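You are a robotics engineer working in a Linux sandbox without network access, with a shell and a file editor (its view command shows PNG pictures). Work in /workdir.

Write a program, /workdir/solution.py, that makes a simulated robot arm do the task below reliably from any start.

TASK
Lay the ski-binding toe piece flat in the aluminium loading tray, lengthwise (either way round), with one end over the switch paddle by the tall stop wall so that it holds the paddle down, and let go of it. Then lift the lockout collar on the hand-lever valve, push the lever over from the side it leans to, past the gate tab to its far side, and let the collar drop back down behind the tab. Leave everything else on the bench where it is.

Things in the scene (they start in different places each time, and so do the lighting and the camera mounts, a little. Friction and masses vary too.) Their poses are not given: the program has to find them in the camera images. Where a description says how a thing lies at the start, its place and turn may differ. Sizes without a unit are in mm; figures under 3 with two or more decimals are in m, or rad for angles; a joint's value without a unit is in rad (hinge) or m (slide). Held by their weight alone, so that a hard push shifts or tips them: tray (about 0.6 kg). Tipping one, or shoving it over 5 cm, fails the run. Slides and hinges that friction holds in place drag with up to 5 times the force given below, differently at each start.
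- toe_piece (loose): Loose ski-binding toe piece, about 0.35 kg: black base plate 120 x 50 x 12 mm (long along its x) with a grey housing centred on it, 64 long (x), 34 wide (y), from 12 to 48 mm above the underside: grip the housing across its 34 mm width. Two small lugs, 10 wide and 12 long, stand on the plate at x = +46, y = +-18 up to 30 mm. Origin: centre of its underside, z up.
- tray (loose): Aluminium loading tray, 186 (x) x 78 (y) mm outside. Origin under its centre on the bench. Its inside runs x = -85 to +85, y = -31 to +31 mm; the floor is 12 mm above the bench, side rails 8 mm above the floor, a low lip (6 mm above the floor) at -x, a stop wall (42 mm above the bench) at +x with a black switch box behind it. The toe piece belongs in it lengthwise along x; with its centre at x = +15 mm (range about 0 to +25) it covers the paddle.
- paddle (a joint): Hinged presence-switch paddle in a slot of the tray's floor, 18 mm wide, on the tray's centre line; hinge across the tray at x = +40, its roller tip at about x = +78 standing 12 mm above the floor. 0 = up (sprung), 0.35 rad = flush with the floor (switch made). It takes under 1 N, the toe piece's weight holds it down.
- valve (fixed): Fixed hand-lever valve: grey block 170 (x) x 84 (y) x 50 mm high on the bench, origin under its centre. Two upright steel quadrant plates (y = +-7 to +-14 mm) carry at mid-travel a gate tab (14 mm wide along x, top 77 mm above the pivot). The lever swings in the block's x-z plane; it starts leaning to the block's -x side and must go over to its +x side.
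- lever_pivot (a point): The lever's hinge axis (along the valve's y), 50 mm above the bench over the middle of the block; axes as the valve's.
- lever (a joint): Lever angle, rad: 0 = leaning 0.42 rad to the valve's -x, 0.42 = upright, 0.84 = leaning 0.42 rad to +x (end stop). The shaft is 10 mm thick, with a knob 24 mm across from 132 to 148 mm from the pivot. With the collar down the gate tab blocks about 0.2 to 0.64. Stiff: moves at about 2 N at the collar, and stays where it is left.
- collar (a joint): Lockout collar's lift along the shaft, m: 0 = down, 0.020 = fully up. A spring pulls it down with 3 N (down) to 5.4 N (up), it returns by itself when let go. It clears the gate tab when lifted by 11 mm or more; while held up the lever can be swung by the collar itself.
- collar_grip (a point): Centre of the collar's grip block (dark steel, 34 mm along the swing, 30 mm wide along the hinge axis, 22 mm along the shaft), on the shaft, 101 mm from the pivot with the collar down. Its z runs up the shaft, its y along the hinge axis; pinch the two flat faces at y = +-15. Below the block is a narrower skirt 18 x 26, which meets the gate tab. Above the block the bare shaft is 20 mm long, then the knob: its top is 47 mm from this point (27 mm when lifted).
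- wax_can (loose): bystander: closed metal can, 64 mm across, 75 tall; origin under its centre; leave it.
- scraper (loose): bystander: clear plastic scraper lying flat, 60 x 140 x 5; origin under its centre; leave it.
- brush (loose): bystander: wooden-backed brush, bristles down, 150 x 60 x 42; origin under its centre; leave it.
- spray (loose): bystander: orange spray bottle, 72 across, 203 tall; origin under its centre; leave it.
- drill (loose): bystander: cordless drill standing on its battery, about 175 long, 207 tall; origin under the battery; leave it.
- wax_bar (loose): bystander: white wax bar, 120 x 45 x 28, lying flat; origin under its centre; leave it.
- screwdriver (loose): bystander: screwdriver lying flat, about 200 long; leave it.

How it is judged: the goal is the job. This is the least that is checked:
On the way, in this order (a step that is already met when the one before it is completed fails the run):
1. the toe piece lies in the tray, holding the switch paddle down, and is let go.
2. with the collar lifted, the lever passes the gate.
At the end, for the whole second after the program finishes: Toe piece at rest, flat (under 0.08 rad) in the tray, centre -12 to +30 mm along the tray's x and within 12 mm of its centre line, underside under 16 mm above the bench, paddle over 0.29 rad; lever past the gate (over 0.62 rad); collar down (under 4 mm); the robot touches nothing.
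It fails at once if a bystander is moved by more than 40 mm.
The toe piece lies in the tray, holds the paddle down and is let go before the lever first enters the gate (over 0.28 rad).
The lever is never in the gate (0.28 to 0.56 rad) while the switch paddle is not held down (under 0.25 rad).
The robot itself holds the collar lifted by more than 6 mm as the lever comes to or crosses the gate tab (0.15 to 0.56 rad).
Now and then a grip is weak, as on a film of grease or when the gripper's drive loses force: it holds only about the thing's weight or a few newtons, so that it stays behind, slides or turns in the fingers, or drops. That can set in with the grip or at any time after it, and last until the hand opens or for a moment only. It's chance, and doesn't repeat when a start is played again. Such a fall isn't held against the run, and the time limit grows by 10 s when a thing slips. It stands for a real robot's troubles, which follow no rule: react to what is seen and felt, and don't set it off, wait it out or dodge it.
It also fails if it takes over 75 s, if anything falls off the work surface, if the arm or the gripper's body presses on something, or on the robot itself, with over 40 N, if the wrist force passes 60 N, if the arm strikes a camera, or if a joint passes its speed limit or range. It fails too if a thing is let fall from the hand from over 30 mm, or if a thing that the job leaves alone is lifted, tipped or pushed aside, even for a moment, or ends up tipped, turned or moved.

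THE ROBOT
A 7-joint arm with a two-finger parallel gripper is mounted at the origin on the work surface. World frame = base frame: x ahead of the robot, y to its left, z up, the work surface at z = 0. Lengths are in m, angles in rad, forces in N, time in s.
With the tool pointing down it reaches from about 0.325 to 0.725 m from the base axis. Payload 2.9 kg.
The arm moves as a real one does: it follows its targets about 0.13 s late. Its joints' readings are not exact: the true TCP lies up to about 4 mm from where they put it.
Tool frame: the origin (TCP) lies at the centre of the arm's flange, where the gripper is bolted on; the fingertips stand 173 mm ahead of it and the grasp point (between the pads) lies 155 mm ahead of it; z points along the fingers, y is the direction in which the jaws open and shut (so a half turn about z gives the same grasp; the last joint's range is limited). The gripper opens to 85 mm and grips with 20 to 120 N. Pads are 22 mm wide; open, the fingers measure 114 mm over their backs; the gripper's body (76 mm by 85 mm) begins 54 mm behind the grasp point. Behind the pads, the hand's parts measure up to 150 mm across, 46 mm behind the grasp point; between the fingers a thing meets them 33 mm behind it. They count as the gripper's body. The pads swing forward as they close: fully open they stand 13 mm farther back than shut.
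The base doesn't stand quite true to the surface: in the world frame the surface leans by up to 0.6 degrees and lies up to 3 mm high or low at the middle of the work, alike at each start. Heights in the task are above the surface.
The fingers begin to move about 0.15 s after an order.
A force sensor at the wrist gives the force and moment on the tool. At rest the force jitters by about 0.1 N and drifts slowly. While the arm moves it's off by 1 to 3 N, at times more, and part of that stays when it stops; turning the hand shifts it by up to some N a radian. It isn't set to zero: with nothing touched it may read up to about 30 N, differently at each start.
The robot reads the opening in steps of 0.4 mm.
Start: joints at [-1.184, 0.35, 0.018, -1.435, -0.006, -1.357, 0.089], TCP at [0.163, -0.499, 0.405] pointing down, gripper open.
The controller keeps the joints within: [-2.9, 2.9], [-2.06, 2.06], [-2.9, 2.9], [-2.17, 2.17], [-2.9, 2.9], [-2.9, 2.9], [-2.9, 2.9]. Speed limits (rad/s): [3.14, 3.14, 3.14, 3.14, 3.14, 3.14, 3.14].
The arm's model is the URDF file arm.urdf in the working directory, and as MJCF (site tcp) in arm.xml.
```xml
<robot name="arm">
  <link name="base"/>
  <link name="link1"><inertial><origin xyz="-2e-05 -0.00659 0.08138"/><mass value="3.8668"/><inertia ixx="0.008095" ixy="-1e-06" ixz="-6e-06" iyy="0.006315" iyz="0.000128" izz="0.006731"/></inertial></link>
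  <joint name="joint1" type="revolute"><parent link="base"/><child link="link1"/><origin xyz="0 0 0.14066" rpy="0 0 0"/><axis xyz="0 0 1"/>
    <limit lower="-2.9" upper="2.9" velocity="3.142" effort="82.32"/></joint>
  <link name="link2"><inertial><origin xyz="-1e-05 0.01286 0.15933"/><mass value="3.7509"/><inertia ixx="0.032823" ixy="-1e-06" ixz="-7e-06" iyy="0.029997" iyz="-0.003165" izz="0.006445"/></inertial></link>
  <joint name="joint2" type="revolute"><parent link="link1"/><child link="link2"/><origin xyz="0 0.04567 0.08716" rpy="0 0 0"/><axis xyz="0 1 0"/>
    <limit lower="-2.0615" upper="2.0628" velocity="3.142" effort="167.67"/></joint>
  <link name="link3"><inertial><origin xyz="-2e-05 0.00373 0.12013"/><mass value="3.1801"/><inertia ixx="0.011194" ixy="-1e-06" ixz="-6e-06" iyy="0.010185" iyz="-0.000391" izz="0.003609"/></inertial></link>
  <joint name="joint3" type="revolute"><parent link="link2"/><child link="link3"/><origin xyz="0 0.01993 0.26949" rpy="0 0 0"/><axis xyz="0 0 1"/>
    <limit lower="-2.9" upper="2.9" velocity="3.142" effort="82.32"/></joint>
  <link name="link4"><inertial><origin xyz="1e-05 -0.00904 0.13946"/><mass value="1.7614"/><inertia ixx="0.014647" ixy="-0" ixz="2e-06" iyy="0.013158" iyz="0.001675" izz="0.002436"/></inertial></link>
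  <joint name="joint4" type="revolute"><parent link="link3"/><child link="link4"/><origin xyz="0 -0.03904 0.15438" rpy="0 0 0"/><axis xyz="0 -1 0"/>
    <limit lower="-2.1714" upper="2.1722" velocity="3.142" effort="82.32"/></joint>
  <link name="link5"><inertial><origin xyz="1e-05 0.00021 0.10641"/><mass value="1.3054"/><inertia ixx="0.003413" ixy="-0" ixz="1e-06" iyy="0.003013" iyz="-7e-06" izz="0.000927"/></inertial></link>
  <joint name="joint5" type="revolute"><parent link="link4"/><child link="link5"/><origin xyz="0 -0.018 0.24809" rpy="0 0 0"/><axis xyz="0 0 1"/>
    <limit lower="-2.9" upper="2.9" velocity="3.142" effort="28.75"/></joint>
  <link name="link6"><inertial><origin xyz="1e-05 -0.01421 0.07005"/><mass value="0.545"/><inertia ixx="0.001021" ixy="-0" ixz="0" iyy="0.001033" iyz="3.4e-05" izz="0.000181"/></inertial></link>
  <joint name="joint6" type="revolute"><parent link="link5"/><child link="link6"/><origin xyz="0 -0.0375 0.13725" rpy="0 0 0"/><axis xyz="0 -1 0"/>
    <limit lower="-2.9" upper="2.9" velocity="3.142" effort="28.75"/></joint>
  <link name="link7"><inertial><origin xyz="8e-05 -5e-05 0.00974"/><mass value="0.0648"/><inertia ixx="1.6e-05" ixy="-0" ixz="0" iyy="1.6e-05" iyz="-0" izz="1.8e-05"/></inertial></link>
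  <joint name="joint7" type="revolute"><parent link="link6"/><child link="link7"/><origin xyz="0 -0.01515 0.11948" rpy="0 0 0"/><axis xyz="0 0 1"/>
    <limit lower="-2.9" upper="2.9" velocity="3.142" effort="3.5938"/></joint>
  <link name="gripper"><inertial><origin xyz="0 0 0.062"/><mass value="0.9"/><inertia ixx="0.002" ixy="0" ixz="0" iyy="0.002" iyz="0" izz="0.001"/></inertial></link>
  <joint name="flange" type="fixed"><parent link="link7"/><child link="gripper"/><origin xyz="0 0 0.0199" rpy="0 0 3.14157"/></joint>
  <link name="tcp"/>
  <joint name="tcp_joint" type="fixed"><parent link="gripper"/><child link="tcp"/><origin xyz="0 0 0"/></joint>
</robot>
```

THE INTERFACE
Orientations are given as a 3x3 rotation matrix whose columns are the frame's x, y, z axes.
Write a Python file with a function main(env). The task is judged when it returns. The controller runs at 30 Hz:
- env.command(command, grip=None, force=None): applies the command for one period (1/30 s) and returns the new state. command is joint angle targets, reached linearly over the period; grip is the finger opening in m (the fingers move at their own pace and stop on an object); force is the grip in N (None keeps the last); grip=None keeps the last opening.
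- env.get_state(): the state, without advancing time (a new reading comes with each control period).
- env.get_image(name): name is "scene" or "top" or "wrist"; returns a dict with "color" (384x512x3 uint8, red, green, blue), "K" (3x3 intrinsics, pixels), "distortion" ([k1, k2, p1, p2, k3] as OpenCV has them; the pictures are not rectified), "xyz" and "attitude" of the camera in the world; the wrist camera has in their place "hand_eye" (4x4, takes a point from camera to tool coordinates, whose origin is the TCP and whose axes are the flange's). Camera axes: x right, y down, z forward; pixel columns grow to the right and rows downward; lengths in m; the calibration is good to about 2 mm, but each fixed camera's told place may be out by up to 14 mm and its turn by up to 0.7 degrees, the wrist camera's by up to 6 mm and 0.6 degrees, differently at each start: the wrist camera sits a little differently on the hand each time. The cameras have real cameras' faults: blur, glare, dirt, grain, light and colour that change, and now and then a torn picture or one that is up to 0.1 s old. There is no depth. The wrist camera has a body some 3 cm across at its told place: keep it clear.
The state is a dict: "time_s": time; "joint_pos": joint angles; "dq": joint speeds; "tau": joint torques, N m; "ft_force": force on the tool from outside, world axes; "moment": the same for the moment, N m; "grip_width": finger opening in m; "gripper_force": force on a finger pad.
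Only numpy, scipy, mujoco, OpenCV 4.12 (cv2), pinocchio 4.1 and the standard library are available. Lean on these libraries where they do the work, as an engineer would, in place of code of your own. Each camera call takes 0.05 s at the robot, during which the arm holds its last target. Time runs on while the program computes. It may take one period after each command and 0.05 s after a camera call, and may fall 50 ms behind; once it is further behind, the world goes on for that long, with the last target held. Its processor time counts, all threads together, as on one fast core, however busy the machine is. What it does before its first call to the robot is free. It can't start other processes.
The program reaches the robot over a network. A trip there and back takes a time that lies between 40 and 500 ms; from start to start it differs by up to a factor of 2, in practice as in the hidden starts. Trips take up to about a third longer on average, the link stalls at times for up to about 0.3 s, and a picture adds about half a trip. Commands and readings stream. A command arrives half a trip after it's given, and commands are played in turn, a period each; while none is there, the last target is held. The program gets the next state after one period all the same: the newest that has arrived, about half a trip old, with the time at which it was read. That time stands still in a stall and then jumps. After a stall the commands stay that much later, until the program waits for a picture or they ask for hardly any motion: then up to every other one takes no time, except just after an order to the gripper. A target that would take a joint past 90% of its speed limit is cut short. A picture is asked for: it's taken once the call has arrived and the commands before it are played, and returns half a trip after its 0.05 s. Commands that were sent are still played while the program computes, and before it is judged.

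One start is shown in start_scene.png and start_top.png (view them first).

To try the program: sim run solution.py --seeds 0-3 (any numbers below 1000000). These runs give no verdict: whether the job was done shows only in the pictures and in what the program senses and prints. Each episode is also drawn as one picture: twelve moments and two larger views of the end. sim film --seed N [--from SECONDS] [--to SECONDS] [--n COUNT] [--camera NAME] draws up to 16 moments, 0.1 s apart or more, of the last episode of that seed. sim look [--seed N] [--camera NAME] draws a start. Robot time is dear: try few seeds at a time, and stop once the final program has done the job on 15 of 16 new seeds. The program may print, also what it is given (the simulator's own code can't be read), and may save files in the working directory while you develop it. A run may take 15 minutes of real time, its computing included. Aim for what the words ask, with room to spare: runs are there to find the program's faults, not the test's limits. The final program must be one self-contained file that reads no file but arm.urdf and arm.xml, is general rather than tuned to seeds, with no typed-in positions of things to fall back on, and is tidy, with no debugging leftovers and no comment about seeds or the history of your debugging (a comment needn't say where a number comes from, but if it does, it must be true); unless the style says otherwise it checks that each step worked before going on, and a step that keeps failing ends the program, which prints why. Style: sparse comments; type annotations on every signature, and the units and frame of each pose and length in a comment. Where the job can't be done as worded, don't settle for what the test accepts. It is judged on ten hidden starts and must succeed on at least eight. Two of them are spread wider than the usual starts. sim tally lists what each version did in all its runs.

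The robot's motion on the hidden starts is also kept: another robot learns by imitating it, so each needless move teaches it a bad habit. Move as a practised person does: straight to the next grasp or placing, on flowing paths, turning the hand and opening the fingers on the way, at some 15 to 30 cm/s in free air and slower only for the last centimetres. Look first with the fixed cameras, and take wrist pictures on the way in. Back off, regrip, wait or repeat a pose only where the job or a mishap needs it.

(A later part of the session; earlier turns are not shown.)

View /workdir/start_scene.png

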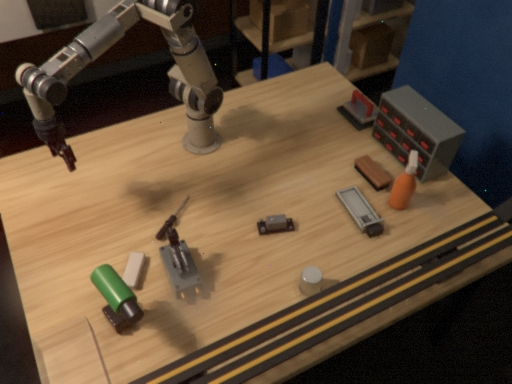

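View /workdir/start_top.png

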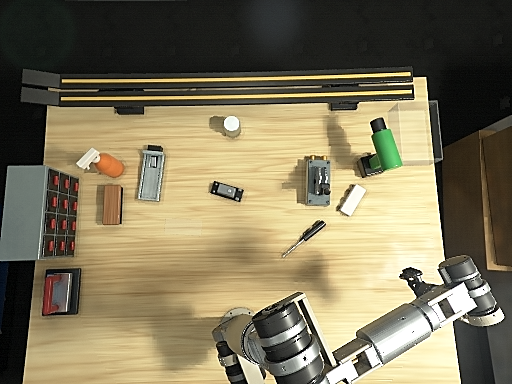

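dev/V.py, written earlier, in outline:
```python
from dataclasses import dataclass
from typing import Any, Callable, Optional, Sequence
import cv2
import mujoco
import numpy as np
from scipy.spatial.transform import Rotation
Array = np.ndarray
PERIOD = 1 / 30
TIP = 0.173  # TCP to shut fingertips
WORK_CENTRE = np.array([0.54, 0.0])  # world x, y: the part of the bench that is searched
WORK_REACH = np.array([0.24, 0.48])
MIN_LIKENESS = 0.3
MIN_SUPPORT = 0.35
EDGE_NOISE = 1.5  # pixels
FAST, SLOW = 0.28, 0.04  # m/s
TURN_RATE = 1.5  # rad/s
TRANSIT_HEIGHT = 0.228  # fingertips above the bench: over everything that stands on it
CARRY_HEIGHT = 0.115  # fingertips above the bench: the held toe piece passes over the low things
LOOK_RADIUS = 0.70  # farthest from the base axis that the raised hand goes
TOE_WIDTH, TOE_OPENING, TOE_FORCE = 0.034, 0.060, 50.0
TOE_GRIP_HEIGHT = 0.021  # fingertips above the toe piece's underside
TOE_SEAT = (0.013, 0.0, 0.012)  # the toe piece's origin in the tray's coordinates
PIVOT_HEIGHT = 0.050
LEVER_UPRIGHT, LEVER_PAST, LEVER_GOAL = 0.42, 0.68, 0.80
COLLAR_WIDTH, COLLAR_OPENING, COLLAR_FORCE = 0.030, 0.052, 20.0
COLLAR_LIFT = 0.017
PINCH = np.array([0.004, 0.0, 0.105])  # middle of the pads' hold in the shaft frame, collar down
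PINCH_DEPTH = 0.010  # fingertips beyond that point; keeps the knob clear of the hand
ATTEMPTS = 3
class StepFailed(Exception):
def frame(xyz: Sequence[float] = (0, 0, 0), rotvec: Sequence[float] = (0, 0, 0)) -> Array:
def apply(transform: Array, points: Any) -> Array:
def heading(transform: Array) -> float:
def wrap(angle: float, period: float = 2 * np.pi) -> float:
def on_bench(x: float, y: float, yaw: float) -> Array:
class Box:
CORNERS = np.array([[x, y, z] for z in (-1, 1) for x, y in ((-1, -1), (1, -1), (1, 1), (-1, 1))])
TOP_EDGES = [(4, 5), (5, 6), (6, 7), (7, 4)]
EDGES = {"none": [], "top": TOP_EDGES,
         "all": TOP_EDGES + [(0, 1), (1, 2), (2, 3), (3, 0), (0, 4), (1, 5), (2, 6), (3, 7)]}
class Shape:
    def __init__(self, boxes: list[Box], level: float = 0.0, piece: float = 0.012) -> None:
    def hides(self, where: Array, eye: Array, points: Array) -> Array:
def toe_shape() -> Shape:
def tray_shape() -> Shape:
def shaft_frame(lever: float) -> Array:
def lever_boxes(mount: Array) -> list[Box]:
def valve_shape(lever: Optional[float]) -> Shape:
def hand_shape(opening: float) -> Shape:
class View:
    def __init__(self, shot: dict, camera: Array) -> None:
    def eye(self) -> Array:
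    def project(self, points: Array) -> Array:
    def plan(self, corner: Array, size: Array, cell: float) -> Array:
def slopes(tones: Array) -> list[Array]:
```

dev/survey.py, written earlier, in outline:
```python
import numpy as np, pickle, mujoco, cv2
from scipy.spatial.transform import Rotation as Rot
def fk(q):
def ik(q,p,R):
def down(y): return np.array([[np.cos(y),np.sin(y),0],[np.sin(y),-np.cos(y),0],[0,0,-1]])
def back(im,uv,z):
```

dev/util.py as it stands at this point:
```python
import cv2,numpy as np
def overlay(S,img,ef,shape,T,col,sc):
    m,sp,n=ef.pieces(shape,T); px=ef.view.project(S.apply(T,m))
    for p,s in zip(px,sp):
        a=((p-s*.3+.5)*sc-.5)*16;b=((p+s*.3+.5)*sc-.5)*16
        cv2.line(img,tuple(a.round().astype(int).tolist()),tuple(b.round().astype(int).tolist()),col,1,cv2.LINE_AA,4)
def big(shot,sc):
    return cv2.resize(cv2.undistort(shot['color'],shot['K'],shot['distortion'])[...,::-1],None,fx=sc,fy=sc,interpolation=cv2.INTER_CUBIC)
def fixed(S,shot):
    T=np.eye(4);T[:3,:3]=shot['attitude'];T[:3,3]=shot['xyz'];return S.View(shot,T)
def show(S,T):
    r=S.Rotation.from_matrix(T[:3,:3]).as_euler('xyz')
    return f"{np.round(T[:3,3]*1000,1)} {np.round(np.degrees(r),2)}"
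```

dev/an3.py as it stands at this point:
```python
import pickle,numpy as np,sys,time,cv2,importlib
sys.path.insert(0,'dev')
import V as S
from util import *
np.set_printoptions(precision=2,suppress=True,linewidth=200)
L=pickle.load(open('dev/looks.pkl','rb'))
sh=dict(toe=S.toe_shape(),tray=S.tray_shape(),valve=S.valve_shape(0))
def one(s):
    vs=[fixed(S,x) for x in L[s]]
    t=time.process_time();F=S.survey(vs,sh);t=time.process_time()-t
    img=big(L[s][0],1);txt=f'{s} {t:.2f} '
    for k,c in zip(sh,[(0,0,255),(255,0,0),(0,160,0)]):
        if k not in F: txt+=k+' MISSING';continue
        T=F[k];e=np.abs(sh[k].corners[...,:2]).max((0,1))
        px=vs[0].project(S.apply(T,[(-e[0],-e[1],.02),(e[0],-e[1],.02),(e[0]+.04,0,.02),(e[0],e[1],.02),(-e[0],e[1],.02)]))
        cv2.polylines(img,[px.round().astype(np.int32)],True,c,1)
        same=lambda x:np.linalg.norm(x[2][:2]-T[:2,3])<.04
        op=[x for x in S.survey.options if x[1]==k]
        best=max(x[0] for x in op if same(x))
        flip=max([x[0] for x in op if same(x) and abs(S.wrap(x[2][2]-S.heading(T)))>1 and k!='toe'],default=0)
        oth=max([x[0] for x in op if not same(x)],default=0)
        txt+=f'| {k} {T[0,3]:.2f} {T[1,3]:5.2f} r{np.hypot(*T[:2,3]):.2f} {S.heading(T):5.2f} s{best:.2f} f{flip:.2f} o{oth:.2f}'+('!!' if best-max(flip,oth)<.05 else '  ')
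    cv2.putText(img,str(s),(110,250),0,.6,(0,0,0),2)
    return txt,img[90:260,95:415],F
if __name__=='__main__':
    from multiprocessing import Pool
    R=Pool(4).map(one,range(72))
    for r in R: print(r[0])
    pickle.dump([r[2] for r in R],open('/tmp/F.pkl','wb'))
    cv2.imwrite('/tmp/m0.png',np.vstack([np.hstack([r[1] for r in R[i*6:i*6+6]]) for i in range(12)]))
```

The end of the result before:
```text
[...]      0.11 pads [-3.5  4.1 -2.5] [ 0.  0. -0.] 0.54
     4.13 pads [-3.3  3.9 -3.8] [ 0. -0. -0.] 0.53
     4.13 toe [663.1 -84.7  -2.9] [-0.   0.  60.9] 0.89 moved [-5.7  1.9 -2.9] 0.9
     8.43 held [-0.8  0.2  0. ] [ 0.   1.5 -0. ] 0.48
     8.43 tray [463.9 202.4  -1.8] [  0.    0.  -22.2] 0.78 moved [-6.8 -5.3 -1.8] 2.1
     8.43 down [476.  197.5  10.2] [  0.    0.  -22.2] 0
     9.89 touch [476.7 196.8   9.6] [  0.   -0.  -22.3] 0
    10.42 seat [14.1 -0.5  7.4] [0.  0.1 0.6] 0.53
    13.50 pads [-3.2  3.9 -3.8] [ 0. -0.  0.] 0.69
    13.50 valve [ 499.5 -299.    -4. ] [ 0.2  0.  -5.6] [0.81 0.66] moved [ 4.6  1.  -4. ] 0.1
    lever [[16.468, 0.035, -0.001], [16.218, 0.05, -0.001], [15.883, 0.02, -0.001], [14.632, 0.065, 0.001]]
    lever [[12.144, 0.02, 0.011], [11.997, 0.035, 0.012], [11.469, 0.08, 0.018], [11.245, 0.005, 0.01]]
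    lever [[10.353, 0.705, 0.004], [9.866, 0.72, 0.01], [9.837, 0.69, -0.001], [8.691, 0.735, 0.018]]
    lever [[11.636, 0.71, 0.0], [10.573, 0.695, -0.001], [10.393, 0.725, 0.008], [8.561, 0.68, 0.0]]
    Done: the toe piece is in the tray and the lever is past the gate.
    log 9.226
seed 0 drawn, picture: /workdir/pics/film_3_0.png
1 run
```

View /workdir/pics/film_3_0.png

```bash
cd /workdir; cat > dev/show.py <<'E'
import pickle,numpy as np,sys,cv2
sys.path.insert(0,'dev')
import V as S
from survey import fk
from util import *
np.set_printoptions(precision=1,suppress=True,linewidth=200)
steps,shots,logs=pickle.load(open(f'dev/runs/{sys.argv[1]}.pkl','rb'))
ims=[]
for n,im,st,i in shots[3:]:
    b=big(im,1.3);cv2.putText(b,f"{st['time_s']:.2f}",(5,20),0,.7,(0,0,255),2);ims.append(b)
while len(ims)%3: ims.append(ims[0]*0)
cv2.imwrite('/tmp/m0.png',np.vstack([np.hstack(ims[i:i+3]) for i in range(0,len(ims),3)]))
if len(sys.argv)>2:
    f0=None
    for q,g,s in steps[::2]:
        if float(sys.argv[2])<s['time_s']<float(sys.argv[3]):
            if f0 is None:f0=s['ft_force']
            a,R=fk(q);a=a+R[:,2]*.173;b,R=fk(s['joint_pos']);b=b+R[:,2]*.173
            print(f"{s['time_s']:.2f}",a*1000,b*1000,s['ft_force']-f0,g,round(s['grip_width']*1000,1),round(s['gripper_force'],1))
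E
python dev/show.py 9.226 4.6 21
```

View /tmp/m0.png

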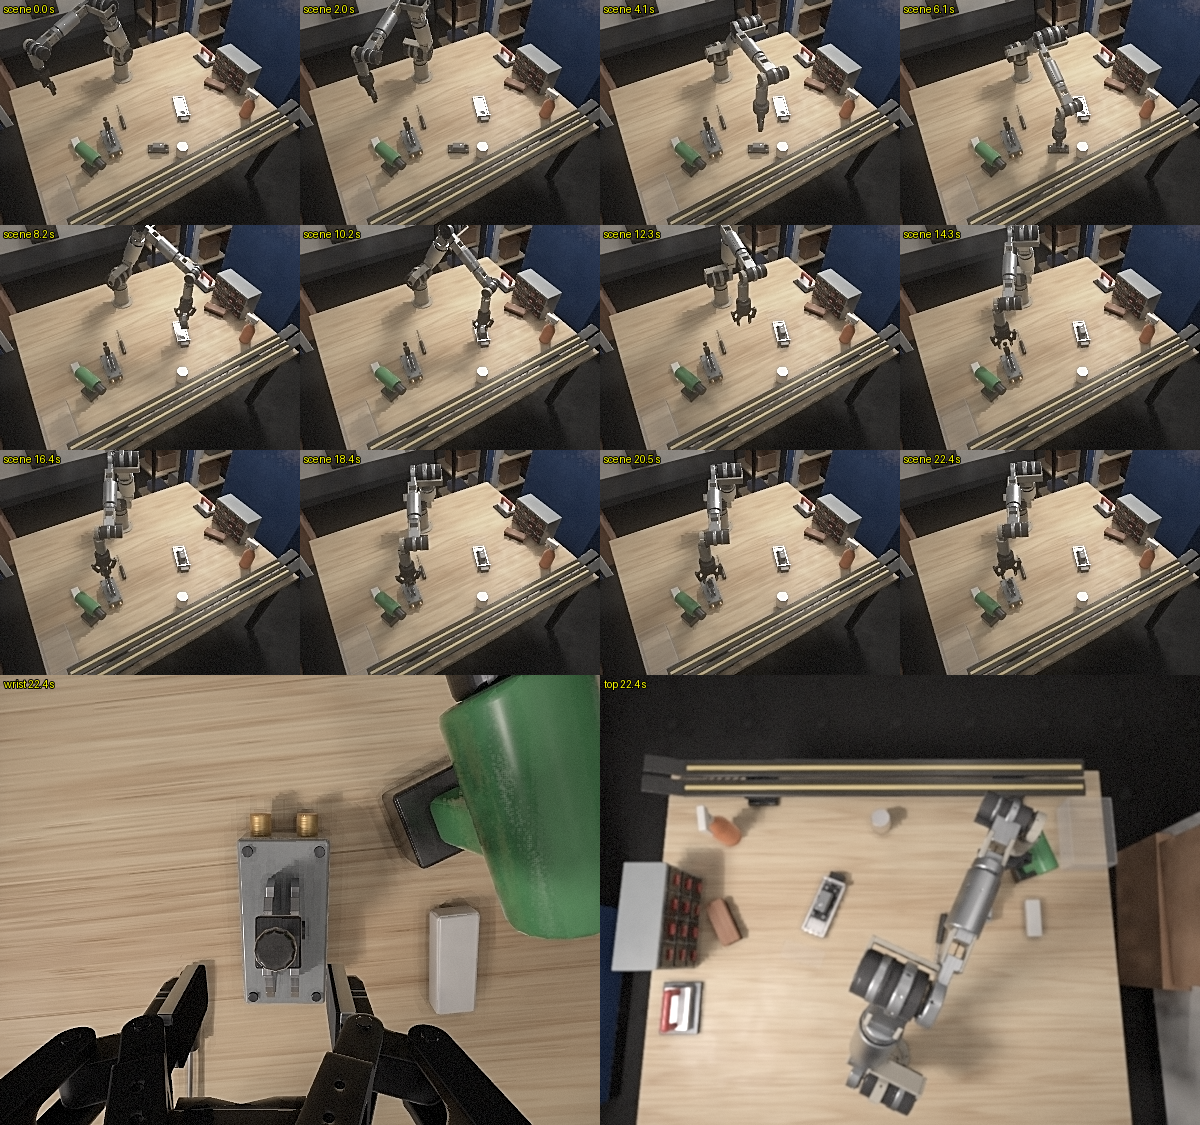

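```text
4.64 [665.  -85.3 148.8] [668.3 -89.  201.5] [0. 0. 0.] None 60.2 0.0
4.71 [664.2 -85.1 130.1] [667.8 -88.2 185.9] [-1.  -0.5  0.3] None 60.2 0.0
4.78 [663.6 -84.9 111.5] [667.  -87.9 168.2] [-1.3 -0.6 -0.2] None 60.2 0.0
4.84 [663.3 -84.8  93.1] [666.2 -87.7 149.8] [-0.9 -0.3 -0.4] None 60.2 0.0
4.90 [663.1 -84.7  75.8] [665.5 -87.6 133.5] [-0.4 -0.5 -0.1] None 60.2 0.0
4.97 [663.  -84.7  60.8] [664.9 -87.7 112.7] [-0.6 -0.5 -0.6] None 60.2 0.0
5.04 [663.  -84.7  48.5] [664.5 -87.8  94.5] [-0.9 -0.4 -1.2] None 60.2 0.0
5.11 [663.1 -84.7  39. ] [664.1 -88.   77.6] [-1.6 -0.3 -1.6] None 60.2 0.0
5.17 [663.1 -84.7  31.6] [663.9 -87.8  64.6] [-1.3 -1.2 -1.8] None 60.2 0.0
5.24 [663.1 -84.7  25.9] [663.8 -87.7  50.7] [-0.5 -0.6 -0.9] None 60.2 0.0
5.31 [663.1 -84.7  21.9] [663.7 -87.8  41. ] [-0.4 -0.6 -1.5] None 60.2 0.0
5.38 [663.1 -84.7  19.5] [663.6 -87.6  33.2] [-0.8  0.4 -0.8] None 60.2 0.0
5.43 [663.1 -84.7  18.5] [663.4 -87.7  27.9] [-0.8 -0.3 -1. ] None 60.2 0.0
5.51 [663.1 -84.7  18.2] [663.2 -87.1  23.1] [-0.9 -0.3 -0.7] None 60.2 0.0
5.58 [663.1 -84.7  18.2] [663.2 -86.3  20.6] [-0.9  0.1 -0.7] None 60.2 0.0
5.64 [663.1 -84.7  18.2] [663.2 -85.8  19.4] [-1.   0.1 -0.7] 0.0 60.2 0.0
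5.71 [663.1 -84.7  18.2] [663.3 -85.6  18.9] [-0.7 -0.2 -0.5] 0.0 60.2 0.0
5.77 [663.1 -84.7  18.2] [663.3 -85.3  18.7] [-0.6 -0.1 -0.6] 0.0 60.2 0.0
5.84 [663.1 -84.7  18.2] [663.3 -84.9  18.6] [-0.6 -0.1 -0.7] 0.0 55.4 0.0
5.91 [663.1 -84.7  18.2] [663.2 -84.7  18.5] [-0.7  0.1 -0.6] 0.0 45.5 0.0
5.97 [663.1 -84.7  18.2] [662.3 -84.5  18.4] [-5.2  0.6  1.3] 0.0 35.6 0.8
6.04 [663.1 -84.7  18.2] [663.7 -84.4  18.7] [0.4 0.5 6.5] 0.0 33.3 54.0
6.11 [663.1 -84.7  18.2] [663.6 -84.4  18.7] [-0.6  0.4  1.4] None 33.3 53.1
6.17 [663.1 -84.7  18.5] [663.6 -84.4  18.7] [-0.4  0.4  4.6] None 33.3 53.5
6.24 [663.1 -84.7  20. ] [663.6 -84.4  18.7] [-0.2  0.4  2.9] None 33.3 53.5
6.29 [663.1 -84.7  24.2] [663.6 -84.4  18.7] [-0.2  0.3  3.5] None 33.3 53.5
6.38 [663.  -84.7  32.5] [663.6 -84.4  18.7] [-0.   0.5  3.4] None 33.3 53.5
6.44 [662.9 -84.5  45.2] [663.5 -84.4  18.7] [2.1 0.  1. ] None 33.3 53.1
6.51 [662.2 -83.5  61.1] [659.9 -84.1  19. ] [-1.   0.1 -5.6] None 33.3 52.5
6.57 [660.2 -80.4  77.8] [655.8 -84.2  23.7] [-4.7 -0.  -6.4] None 33.3 52.4
6.64 [655.9 -74.3  92.6] [657.1 -85.   38.6] [-0.5 -0.8 -4.7] None 33.3 52.4
6.71 [649.3 -64.6 103.6] [658.2 -84.4  54.9] [ 1.3 -0.5 -3.6] None 33.3 52.5
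6.78 [640.6 -51.9 110.4] [656.  -81.7  70.8] [-0.6 -1.3 -4.4] None 33.3 52.5
6.84 [630.7 -37.3 113.7] [653.7 -76.1  86.6] [-0.2 -1.4 -2.6] None 33.3 52.5
6.91 [620.3 -22.1 114.8] [649.4 -66.8  99. ] [-0.7 -0.4 -1.8] None 33.3 52.6
6.97 [609.8  -6.7 115. ] [640.2 -54.2 106.1] [-0.2 -0.3 -2.6] None 33.3 52.6
7.03 [599.2   8.7 115. ] [630.8 -41.7 109.4] [-0.6 -0.8 -3.2] None 33.3 52.6
7.11 [588.7  24.1 115. ] [619.5 -24.7 111.5] [-1.3  0.9 -3.3] None 33.3 52.6
7.17 [578.1  39.5 115. ] [609.2  -9.3 112.2] [-1.8  1.  -3.6] None 33.3 52.6
7.24 [567.6  54.9 115. ] [598.7   6.3 112.5] [-1.2  1.1 -5. ] None 33.3 52.6
7.31 [557.1  70.3 115. ] [588.3  21.9 112.6] [-1.3  1.  -4.1] None 33.3 52.6
7.38 [546.5  85.7 115. ] [577.8  37.3 112.8] [-1.2  0.8 -4.3] None 33.3 52.6
7.43 [536.  101.2 115. ] [568.7  50.9 112.9] [-2.1  1.5 -4.1] None 33.3 52.6
7.51 [525.5 116.6 115. ] [557.   68.2 113. ] [-2.3  1.1 -4.5] None 33.3 52.6
7.58 [514.9 132.  115. ] [546.6  83.7 113.1] [-1.6  1.1 -5.2] None 33.3 52.6
7.62 [504.4 147.4 115. ] [538.7  95.3 113.2] [-2.8  0.9 -5.1] None 33.3 52.6
7.70 [493.9 162.8 115. ] [527.  112.6 113.3] [-2.6  1.3 -5. ] None 33.3 52.6
7.77 [483.5 177.9 115. ] [516.6 128.1 113.4] [-3.1  1.2 -4.1] None 33.3 52.6
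7.84 [474.1 191.5 115. ] [504.9 145.5 113.5] [-2.3  1.  -3.9] None 33.3 52.6
7.91 [466.9 202.2 115. ] [494.5 160.9 113.6] [-3.2  2.1 -3.3] None 33.3 52.6
7.97 [462.4 208.8 115. ] [484.4 176.  113.7] [-3.8  0.5 -4.4] None 33.3 52.6
8.04 [460.4 211.8 115. ] [474.6 191.1 113.7] [-3.6  0.7 -4.6] None 33.3 52.6
8.11 [459.8 212.6 115. ] [466.7 204.1 113.7] [-5.1  4.  -3.9] None 33.3 52.6
8.18 [459.8 212.6 115. ] [462.8 208.8 113.8] [-4.   1.  -4.1] None 33.3 52.6
8.24 [459.8 212.6 115. ] [460.2 212.4 113.8] [-4.1  1.8 -4.1] None 33.3 52.6
8.47 [459.8 212.6 115. ] [459.6 212.8 114.6] [-3.6  0.4 -4.1] None 33.3 52.6
8.52 [460.1 212.4 114.4] [459.6 212.9 114.8] [-3.5  0.4 -4.2] None 33.3 52.6
8.52 [461.  211.5 112.1] [459.6 212.9 114.8] [-3.5  0.4 -4.2] None 33.3 52.6
8.67 [463.1 209.5 107.1] [459.7 212.7 114.8] [-3.4  0.2 -4.3] None 33.3 52.6
8.72 [466.3 206.4  99.2] [459.9 212.5 114.8] [-3.3  0.5 -4. ] None 33.3 52.6
8.79 [470.  202.9  89.1] [460.4 212.2 114.4] [-3.2  0.5 -4. ] None 33.3 52.6
8.86 [473.1 200.   78.3] [461.6 211.8 113.4] [-3.8  0.7 -4. ] None 33.3 52.6
8.93 [475.  198.1  67.8] [463.4 210.5 109.6] [-4.3  1.2 -2.5] None 33.3 52.6
8.99 [475.9 197.3  58.2] [466.4 207.3 101.6] [-3.6 -0.  -2.9] None 33.3 52.6
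9.05 [476.1 197.1  50.3] [469.3 204.2  93.2] [-4.  -0.1 -3.6] None 33.3 52.6
9.13 [476.1 197.1  44.5] [473.  200.1  80.3] [-3.   0.2 -3.8] None 33.3 52.6
9.20 [476.1 197.1  40.6] [475.3 196.8  70.1] [-3.1 -0.1 -4.7] None 33.3 52.6
9.26 [476.1 197.1  38.1] [476.9 194.   62. ] [-3.2  0.5 -4.5] None 33.3 52.6
9.32 [476.1 197.1  36. ] [477.5 192.7  54.1] [-2.8 -0.8 -4.4] None 33.3 52.6
9.40 [476.1 197.1  34. ] [477.  194.7  47. ] [-4.1  0.6 -4.3] None 33.3 52.6
9.45 [476.1 197.1  32.1] [476.8 195.3  43.6] [-3.4  0.6 -4.3] None 33.3 52.6
9.53 [476.1 197.1  30.4] [476.8 195.8  39.8] [-3.4  0.6 -4.2] None 33.3 52.6
9.59 [476.1 197.1  29.2] [476.9 196.   37.2] [-3.1  0.3 -3.4] None 33.3 52.6
9.66 [476.1 197.1  28.5] [476.8 196.2  34.9] [-3.2  0.  -3.4] None 33.3 52.6
9.73 [476.1 197.1  28.2] [476.7 196.4  32.6] [-3.3  0.3 -3.7] None 33.3 52.6
9.80 [476.1 197.1  28.2] [476.6 196.5  31. ] [-3.1  0.2  1.3] None 33.3 53.3
9.86 [476.5 196.7  30.1] [476.8 196.5  30.8] [-4.7 -0.2  6.8] None 33.3 53.9
9.93 [476.6 196.5  31. ] [476.9 196.5  30.5] [-5.4 -0.4 10.8] 0.052 33.3 54.4
9.98 [476.6 196.5  31. ] [476.9 196.4  30.5] [-5.5 -0.4 11.2] 0.052 33.3 54.5
10.07 [476.6 196.5  31. ] [476.9 196.5  30.5] [-5.5 -0.6 11.3] 0.052 33.3 54.5
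10.13 [476.6 196.5  31. ] [476.9 196.4  30.5] [-5.3 -0.6 11.2] 0.052 33.3 54.5
10.19 [476.6 196.5  31. ] [477.  196.6  30. ] [-3.2  0.6 -0.6] 0.052 36.8 0.0
10.45 [476.6 196.5  31. ] [476.9 196.4  30.3] [-3.   0.8 -0.1] 0.052 51.9 0.0
10.51 [476.6 196.5  31.4] [476.6 196.3  30.1] [-3.4  0.5 -0.9] 0.052 51.9 0.0
10.58 [476.6 196.5  32.9] [476.5 196.2  30.1] [-3.5  0.5 -0.8] 0.052 51.9 0.0
10.65 [476.6 196.5  37.1] [476.3 196.1  30.2] [-3.   0.5 -0.1] 0.052 51.9 0.0
10.71 [476.6 196.4  45.4] [475.6 195.7  30.1] [-3.3  0.4 -0.5] 0.052 51.9 0.0
10.78 [476.6 196.2  58.2] [474.3 194.8  31.3] [-3.7  0.4 -1.2] 0.052 51.9 0.0
10.85 [476.6 195.7  74.3] [473.7 193.8  37.5] [-4.  -0.  -2.3] 0.052 51.9 0.0
10.92 [476.6 194.3  92.2] [474.7 193.7  48. ] [-2.7 -0.2 -1.3] 0.052 51.9 0.0
10.98 [476.5 191.6 110.5] [474.8 194.4  60.8] [-3.2  0.4 -1.4] 0.052 51.9 0.0
11.05 [476.3 187.  128.2] [474.6 194.2  76.2] [-2.3  0.8 -1.1] 0.052 51.9 0.0
11.11 [476.1 180.3 145.2] [474.6 193.7  91.3] [-3.3 -0.2 -1.3] 0.052 51.9 0.0
11.18 [475.8 171.2 160.9] [474.2 192.2 109.2] [-4.3  1.  -1. ] 0.052 51.9 0.0
11.25 [475.4 159.7 175.1] [473.6 188.8 128.8] [-3.6  2.1 -0.2] 0.052 51.9 0.0
11.30 [475.  146.3 187.4] [473.9 183.2 141.5] [-3.8  0.1  0. ] 0.052 51.9 0.0
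11.38 [474.5 131.2 197.7] [473.6 171.8 160.9] [-3.7  0.6 -0.5] 0.052 51.9 0.0
11.45 [473.9 114.9 206.1] [473.5 160.  174.7] [-3.4  0.3 -1.3] 0.052 51.9 0.0
11.52 [473.3  97.7 212.8] [473.2 146.4 186.6] [-3.6  0.5 -1. ] 0.052 51.9 0.0
11.58 [472.7  79.9 217.9] [472.8 131.2 196.7] [-3.8  1.  -0.5] 0.052 51.9 0.0
11.64 [472.1  61.7 221.6] [472.5 116.9 204. ] [-3.4  0.   1.1] 0.052 51.9 0.0
11.71 [471.5  43.3 224.3] [472.1  99.8 210.7] [-3.8  0.2 -0.1] 0.052 51.9 0.0
11.78 [470.9  24.8 226. ] [472.1  79.9 216.9] [-3.2 -0.3 -0.2] 0.052 51.9 0.0
11.84 [470.3   6.2 227.1] [472.3  64.2 220.8] [-3.9 -0.2 -0.1] 0.052 51.9 0.0
11.92 [469.6 -12.4 227.6] [472.8  43.7 224.7] [-2.6  0.2  0.3] 0.052 51.9 0.0
11.98 [469.  -31.1 227.9] [473.   25.3 227.1] [-3.1  0.2 -0.2] 0.052 51.9 0.0
12.03 [468.4 -49.7 228. ] [473.   11.3 228.3] [-3.7 -0.2 -1. ] 0.052 51.9 0.0
12.11 [467.7 -68.4 228. ] [472.4  -9.7 229.1] [-3.2  0.2 -0.4] 0.052 51.9 0.0
12.18 [467.1 -87.1 228. ] [471.1 -30.8 229. ] [-3.   0.4 -0.4] 0.052 51.9 0.0
12.25 [ 466.5 -105.7  228. ] [469.2 -49.5 229. ] [-3.4  1.3 -0.7] 0.052 51.9 0.0
12.31 [ 465.9 -124.4  228. ] [467.4 -65.8 229.4] [-3.5  0.2 -0.7] 0.052 51.9 0.0
12.38 [ 465.2 -143.   228. ] [466.7 -84.1 229.8] [-3.9  0.5 -1.3] 0.052 51.9 0.0
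12.45 [ 464.6 -161.7  228. ] [ 466.  -104.5  230. ] [-4.9  0.5  0.2] 0.052 51.9 0.0
12.50 [ 464.  -180.3  228. ] [ 465.6 -118.   230.1] [-3.9  1.3 -0.8] 0.052 51.9 0.0
12.57 [ 463.4 -199.   228. ] [ 465.1 -138.6  230.1] [-3.6  1.3 -0.7] 0.052 51.9 0.0
12.63 [ 462.7 -217.7  228. ] [ 464.7 -154.7  230.1] [-4.2  0.8  0. ] 0.052 51.9 0.0
12.72 [ 462.1 -236.3  228. ] [ 464.1 -177.8  230.2] [-4.2 -0.3 -0.8] 0.052 51.9 0.0
12.78 [ 461.5 -254.6  228. ] [ 463.6 -196.3  230.2] [-4.5  0.4 -0.3] 0.052 51.9 0.0
12.85 [ 460.9 -271.1  228. ] [ 463.2 -214.8  230.2] [-4.3  0.3 -0.4] 0.052 51.9 0.0
12.92 [ 460.5 -283.9  228. ] [ 462.7 -233.2  230.2] [-3.7 -0.2 -1. ] 0.052 51.9 0.0
12.98 [ 460.2 -291.9  228. ] [ 462.  -251.4  230.2] [-3.5 -0.5 -0.2] 0.052 51.9 0.0
13.05 [ 460.1 -295.5  228. ] [ 460.4 -269.   230.1] [-3.3 -0.3 -0.4] 0.052 51.9 0.0
13.10 [ 460.1 -296.4  228. ] [ 458.9 -281.4  230.1] [-3.2 -0.1 -1. ] 0.052 51.9 0.0
13.18 [ 460.1 -296.5  228. ] [ 457.7 -292.3  230.2] [-3.9 -0.4 -0.4] None 51.9 0.0
13.25 [ 460.1 -296.5  228. ] [ 459.  -294.6  229.7] [-4.  -0.4 -0.6] None 51.9 0.0
13.32 [ 460.1 -296.5  228. ] [ 461.  -293.9  229.2] [-3.6 -0.7 -0.6] None 51.9 0.0
13.57 [ 460.1 -296.5  228. ] [ 461.7 -294.   228.3] [-3.9  0.1 -0.7] 0.052 51.9 0.0
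13.65 [ 460.2 -296.5  227.3] [ 461.3 -294.7  228.1] [-3.9  0.1 -0.7] 0.052 51.9 0.0
13.72 [ 460.5 -296.4  224.7] [ 460.9 -295.5  228. ] [-4.   0.1 -0.6] 0.052 51.9 0.0
13.79 [ 461.1 -296.4  219. ] [ 460.4 -296.2  227.8] [-3.9 -0.1 -0.4] 0.052 51.9 0.0
13.86 [ 462.  -296.3  210.2] [ 460.1 -297.   227.1] [-4.2  0.3 -0.3] 0.052 51.9 0.0
13.92 [ 462.9 -296.2  199.4] [ 460.7 -298.3  225.5] [-4.2 -0.5  0.5] 0.052 51.9 0.0
13.97 [ 463.6 -296.1  188.2] [ 461.4 -298.7  220.4] [-4.5  0.2  1.5] 0.052 51.9 0.0
14.06 [ 463.9 -296.   177.6] [ 462.  -298.5  208.8] [-3.9  0.9  0. ] 0.052 51.9 0.0
14.12 [ 464.  -296.   167.6] [ 462.6 -298.2  199.5] [-3.5  0.1 -0.1] 0.052 51.9 0.0
14.19 [ 464.  -296.   158.4] [ 463.2 -298.   187.4] [-3.8  0.1 -0.6] 0.052 51.9 0.0
14.26 [ 464.  -296.   150.6] [ 463.5 -297.9  177. ] [-3.6 -0.2 -1.1] 0.052 51.9 0.0
14.32 [ 464.  -296.   144.4] [ 463.6 -297.8  167.2] [-3.7  0.3 -0.8] 0.052 51.9 0.0
14.39 [ 464. -296.  140.] [ 463.6 -297.7  158.4] [-3.6 -0.2 -0.6] 0.052 51.9 0.0
14.46 [ 464.  -296.   137.2] [ 463.7 -297.5  150.8] [-3.7 -0.1 -1. ] 0.052 51.9 0.0
14.52 [ 464.  -296.   135.6] [ 463.8 -297.   145.4] [-3.7  0.5 -0.6] 0.052 51.9 0.0
14.59 [ 464.  -296.   134.9] [ 463.9 -296.5  140.4] [-3.6  0.3 -1. ] 0.052 51.9 0.0
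14.66 [ 464.  -296.   134.8] [ 464.  -296.3  137.7] [-4.   0.1 -0.9] 0.052 51.9 0.0
14.71 [ 464.  -296.   134.8] [ 464.  -296.2  136.4] [-3.8  0.1 -0.7] 0.0 51.9 0.0
14.79 [ 464.  -296.   134.8] [ 464.2 -295.9  135.4] [-3.7  0.1 -0.6] 0.0 51.9 0.0
14.85 [ 464.  -296.   134.8] [ 464.2 -295.8  135.2] [-3.7  0.3 -0.6] 0.0 51.9 0.0
14.91 [ 464.  -296.   134.8] [ 464.2 -296.   135.1] [-3.8  0.  -0.5] 0.0 51.9 0.0
14.98 [ 464.  -296.   134.8] [ 464.2 -296.   135.1] [-3.8  0.1 -0.6] 0.0 42.4 0.0
15.06 [ 464.  -296.   134.8] [ 464.2 -296.5  135.1] [-5.7 -0.7  2.4] 0.0 31.3 2.6
15.12 [ 464.  -296.   134.8] [ 464.3 -297.2  135.3] [-4.8 -1.3  3.1] 0.0 29.7 28.8
15.34 [ 464.  -296.   134.8] [ 464.3 -297.3  135.3] [-4.3 -0.7  2.4] None 29.7 28.8
15.39 [ 463.6 -296.   135.8] [ 464.3 -297.3  135.3] [-4.3 -1.   2.4] None 29.7 28.8
15.47 [ 462.4 -295.9  138.9] [ 464.3 -297.3  135.3] [-4.2 -0.9  2.2] None 29.7 28.8
15.54 [ 460.5 -295.7  143.4] [ 464.3 -297.3  135.3] [-4.3 -1.   2.3] None 29.7 28.7
15.61 [ 458.8 -295.6  147.6] [ 464.3 -297.2  135.3] [-2.2 -2.5  0.5] None 29.7 28.6
15.68 [ 457.9 -295.5  149.9] [ 463.7 -297.1  136.6] [ 2.  -5.8 -3.9] None 29.7 28.0
15.73 [ 457.7 -295.5  150.5] [ 462.5 -297.   139.7] [ 2.4 -5.8 -3. ] None 29.7 28.0
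15.80 [ 457.7 -295.5  150.5] [ 461.3 -296.8  142.8] [ 2.5 -6.  -3.3] None 29.7 28.1
15.88 [ 457.7 -295.5  150.5] [ 460.5 -296.7  144.9] [ 2.9 -6.5 -3.2] None 29.7 28.0
15.94 [ 457.7 -295.5  150.5] [ 460.2 -296.7  145.6] [ 3.2 -6.4 -3.4] None 29.7 28.0
16.01 [ 457.7 -295.5  150.5] [ 460.1 -296.7  145.8] [ 3.3 -6.6 -3.3] None 29.7 28.0
16.07 [ 457.7 -295.5  150.5] [ 460.1 -296.7  145.9] [ 3.4 -6.7 -3.3] None 29.7 28.0
16.14 [ 457.7 -295.5  150.5] [ 460.1 -296.7  145.9] [ 3.6 -6.6 -3.3] None 29.7 28.0
16.20 [ 457.7 -295.5  150.5] [ 460.1 -296.7  145.9] [ 3.5 -6.7 -3.4] None 29.7 28.0
16.27 [ 457.7 -295.5  150.5] [ 460.1 -296.7  145.9] [ 3.5 -6.7 -3.3] None 29.7 28.0
16.34 [ 457.7 -295.5  150.5] [ 460.1 -296.7  145.9] [ 3.5 -6.7 -3.4] None 29.7 28.0
16.40 [ 457.7 -295.5  150.5] [ 460.1 -296.7  145.9] [ 3.4 -6.7 -3.4] None 29.7 28.0
16.40 [ 457.7 -295.5  150.5] [ 460.1 -296.7  145.9] [ 3.4 -6.7 -3.4] None 29.7 28.0
16.53 [ 457.7 -295.5  150.5] [ 460.1 -296.7  145.9] [ 3.4 -6.7 -3.2] None 29.7 28.0
16.61 [ 457.7 -295.5  150.5] [ 460.1 -296.7  145.9] [ 3.6 -6.6 -3.5] None 29.7 28.0
16.67 [ 457.7 -295.5  150.5] [ 460.1 -296.7  145.9] [ 3.5 -6.7 -3.3] None 29.7 28.0
16.73 [ 457.7 -295.5  150.5] [ 460.1 -296.7  145.9] [ 3.5 -6.6 -3.2] None 29.7 28.0
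16.95 [ 457.7 -295.5  150.5] [ 460.1 -296.7  145.9] [ 3.5 -6.7 -3.3] None 29.7 28.0
17.02 [ 458.5 -295.6  150.8] [ 460.1 -296.7  145.9] [ 3.5 -6.7 -3.3] None 29.7 28.0
17.07 [ 461.  -295.8  151.6] [ 460.1 -296.7  145.9] [ 3.4 -6.5 -3.4] None 29.7 28.0
17.15 [ 465.3 -296.2  153. ] [ 460.1 -296.7  145.9] [ 3.9 -7.1 -3.3] None 29.7 28.0
17.23 [ 470.4 -296.7  154.3] [ 459.7 -296.7  147.2] [ 0.2 -5.7 -5.4] None 29.7 27.9
17.29 [ 475.5 -297.2  155.5] [ 459.3 -296.7  148.8] [-4.8 -2.1 -6.8] None 29.7 27.5
17.35 [ 480.8 -297.8  156.4] [ 459.2 -296.8  149.6] [-9.3 -0.4 -8.6] None 29.7 27.4
17.42 [ 486.  -298.3  157.1] [ 461.8 -297.1  150.5] [-12.3   1.6  -9.7] None 29.7 27.2
17.49 [ 491.3 -298.8  157.6] [ 465.5 -297.5  151.1] [-13.9   4.3  -9.8] None 29.7 27.1
17.54 [ 496.6 -299.3  157.9] [ 469.4 -297.9  151.6] [-13.5   4.3  -9.3] None 29.7 26.9
17.62 [ 501.9 -299.8  157.9] [ 476.  -298.6  152.6] [-13.9   4.4  -8.6] None 29.7 26.7
17.69 [ 507.2 -300.4  157.6] [ 481.3 -299.1  153.1] [-14.8   4.2  -7.6] None 29.7 26.6
17.75 [ 512.5 -300.9  157.2] [ 486.  -299.6  153.4] [-14.7   4.1  -7.1] None 29.7 26.5
17.82 [ 517.7 -301.4  156.5] [ 491.9 -300.2  153.5] [-14.5   4.1  -6.3] None 29.7 26.4
17.89 [ 523.  -301.9  155.6] [ 497.2 -300.8  153.3] [-14.7   5.   -6. ] None 29.7 26.4
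17.96 [ 528.1 -302.4  154.4] [ 502.6 -301.4  152.9] [-15.5   4.9  -4.7] None 29.7 26.4
18.02 [ 533.3 -302.9  153.1] [ 507.9 -301.9  152.3] [-15.6   4.3  -4.8] None 29.7 26.5
18.09 [ 538.3 -303.4  151.5] [ 513.1 -302.5  151.5] [-15.9   4.2  -3.9] None 29.7 26.5
18.16 [ 543.  -303.8  149.8] [ 518.4 -303.   150.5] [-15.8   4.2  -3.9] None 29.7 26.6
18.23 [ 546.5 -304.2  148.5] [ 523.6 -303.6  149.2] [-16.    3.6  -3. ] None 29.7 26.7
18.29 [ 548.  -304.3  147.8] [ 528.6 -304.1  147.8] [-15.1   4.   -2.3] None 29.7 26.8
18.36 [ 548.2 -304.3  147.8] [ 532.9 -304.6  146.4] [-15.3   3.8  -1.5] None 29.7 26.9
18.38 [ 548.3 -304.3  147.7] [ 533.8 -304.7  146.1] [-15.1   4.   -1.4] None 29.7 26.9
18.48 [ 548.3 -304.3  147.7] [ 537.2 -305.   144.9] [-15.3   3.6  -1.8] None 29.7 27.0
18.56 [ 548.3 -304.3  147.7] [ 537.8 -305.1  144.7] [-15.8   3.9  -1.5] None 29.7 27.0
18.62 [ 548.3 -304.3  147.7] [ 538.  -305.1  144.6] [-15.7   4.1  -2. ] None 29.7 27.0
18.69 [ 548.3 -304.3  147.7] [ 538.1 -305.1  144.6] [-15.7   4.   -1.9] None 29.7 27.0
18.75 [ 548.3 -304.3  147.7] [ 538.1 -305.1  144.6] [-15.7   4.1  -1.9] None 29.7 27.0
18.82 [ 548.3 -304.3  147.7] [ 538.1 -305.1  144.6] [-15.7   4.   -1.9] None 29.7 27.0
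18.88 [ 548.3 -304.3  147.7] [ 538.1 -305.1  144.6] [-15.6   4.1  -1.8] None 29.7 27.0
18.95 [ 548.3 -304.3  147.7] [ 538.1 -305.1  144.6] [-15.7   4.1  -1.9] None 29.7 27.0
19.02 [ 548.3 -304.3  147.7] [ 538.1 -305.1  144.6] [-15.7   4.   -1.9] None 29.7 27.0
19.09 [ 548.3 -304.3  147.7] [ 538.1 -305.1  144.6] [-15.8   4.   -1.9] None 29.7 27.0
19.16 [ 548.3 -304.3  147.7] [ 538.1 -305.1  144.6] [-15.7   4.1  -1.8] None 29.7 27.0
19.21 [ 548.3 -304.3  147.7] [ 538.1 -305.1  144.6] [-15.7   4.   -1.9] None 29.7 27.0
19.28 [ 548.3 -304.3  147.7] [ 538.1 -305.1  144.6] [-15.8   4.1  -1.8] None 29.7 27.0
19.36 [ 548.3 -304.3  147.7] [ 538.1 -305.1  144.6] [-15.9   4.1  -2. ] None 29.7 27.0
19.57 [ 548.3 -304.3  147.7] [ 538.1 -305.1  144.6] [-15.7   4.   -1.7] 0.052 29.7 27.0
19.64 [ 548.3 -304.3  147.7] [ 538.1 -305.1  144.6] [-15.8   4.2  -1.8] 0.052 29.7 27.0
19.71 [ 548.3 -304.3  147.7] [ 538.1 -305.1  144.6] [-15.8   4.1  -1.7] 0.052 29.7 27.0
19.77 [ 548.3 -304.3  147.7] [ 538.4 -305.1  144.6] [-16.5   4.3  -2.1] 0.052 30.1 2.9
19.84 [ 548.3 -304.3  147.7] [ 545.8 -303.8  146.7] [-4.3 -0.8  0.5] 0.052 39.2 0.0
19.91 [ 548.3 -304.3  147.7] [ 548.4 -300.4  147. ] [-4.6 -1.7 -0.5] None 49.1 0.0
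19.97 [ 548.3 -304.3  148.4] [ 550.4 -297.9  147.5] [-2.4  1.7 -0.3] None 51.9 0.0
20.04 [ 548.3 -304.3  151.1] [ 549.7 -299.6  147.7] [-3.9  0.3 -0.5] None 51.9 0.0
20.11 [ 548.3 -304.3  156.9] [ 549.2 -301.5  148. ] [-3.4  0.1 -0.7] None 51.9 0.0
20.17 [ 548.3 -304.3  166.1] [ 549.  -303.4  148.7] [-3.9 -0.1 -0.7] None 51.9 0.0
20.23 [ 548.3 -304.3  178. ] [ 548.7 -304.3  150.6] [-4.6 -0.8 -1.1] None 51.9 0.0
20.30 [ 548.3 -304.3  191. ] [ 549.  -302.9  154.2] [-3.4  0.6 -1.3] None 51.9 0.0
20.37 [ 548.3 -304.3  203.7] [ 549.  -302.1  161.6] [-4.1 -0.3 -1.2] None 51.9 0.0
20.44 [ 548.3 -304.3  214.4] [ 549.5 -302.3  174.7] [-3.7  0.7 -0.4] None 51.9 0.0
20.50 [ 548.3 -304.3  222.1] [ 549.6 -302.7  185.7] [-4.3 -0.2 -0.8] None 51.9 0.0
20.57 [ 548.3 -304.3  226.2] [ 549.7 -303.2  199.4] [-3.6  0.  -0.2] None 51.9 0.0
20.63 [ 548.3 -304.3  227.8] [ 549.7 -303.6  208.5] [-3.6 -0.4 -0.4] None 51.9 0.0
20.71 [ 548.3 -304.3  228. ] [ 549.4 -304.   217.1] [-3.5  0.1 -0.7] None 51.9 0.0
20.77 [ 548.3 -304.3  228. ] [ 549.  -304.3  221.9] [-4.1 -0.1 -0.1] None 51.9 0.0
20.84 [ 548.3 -304.3  228. ] [ 548.5 -304.7  224.5] [-3.7  0.  -0.2] None 51.9 0.0
```

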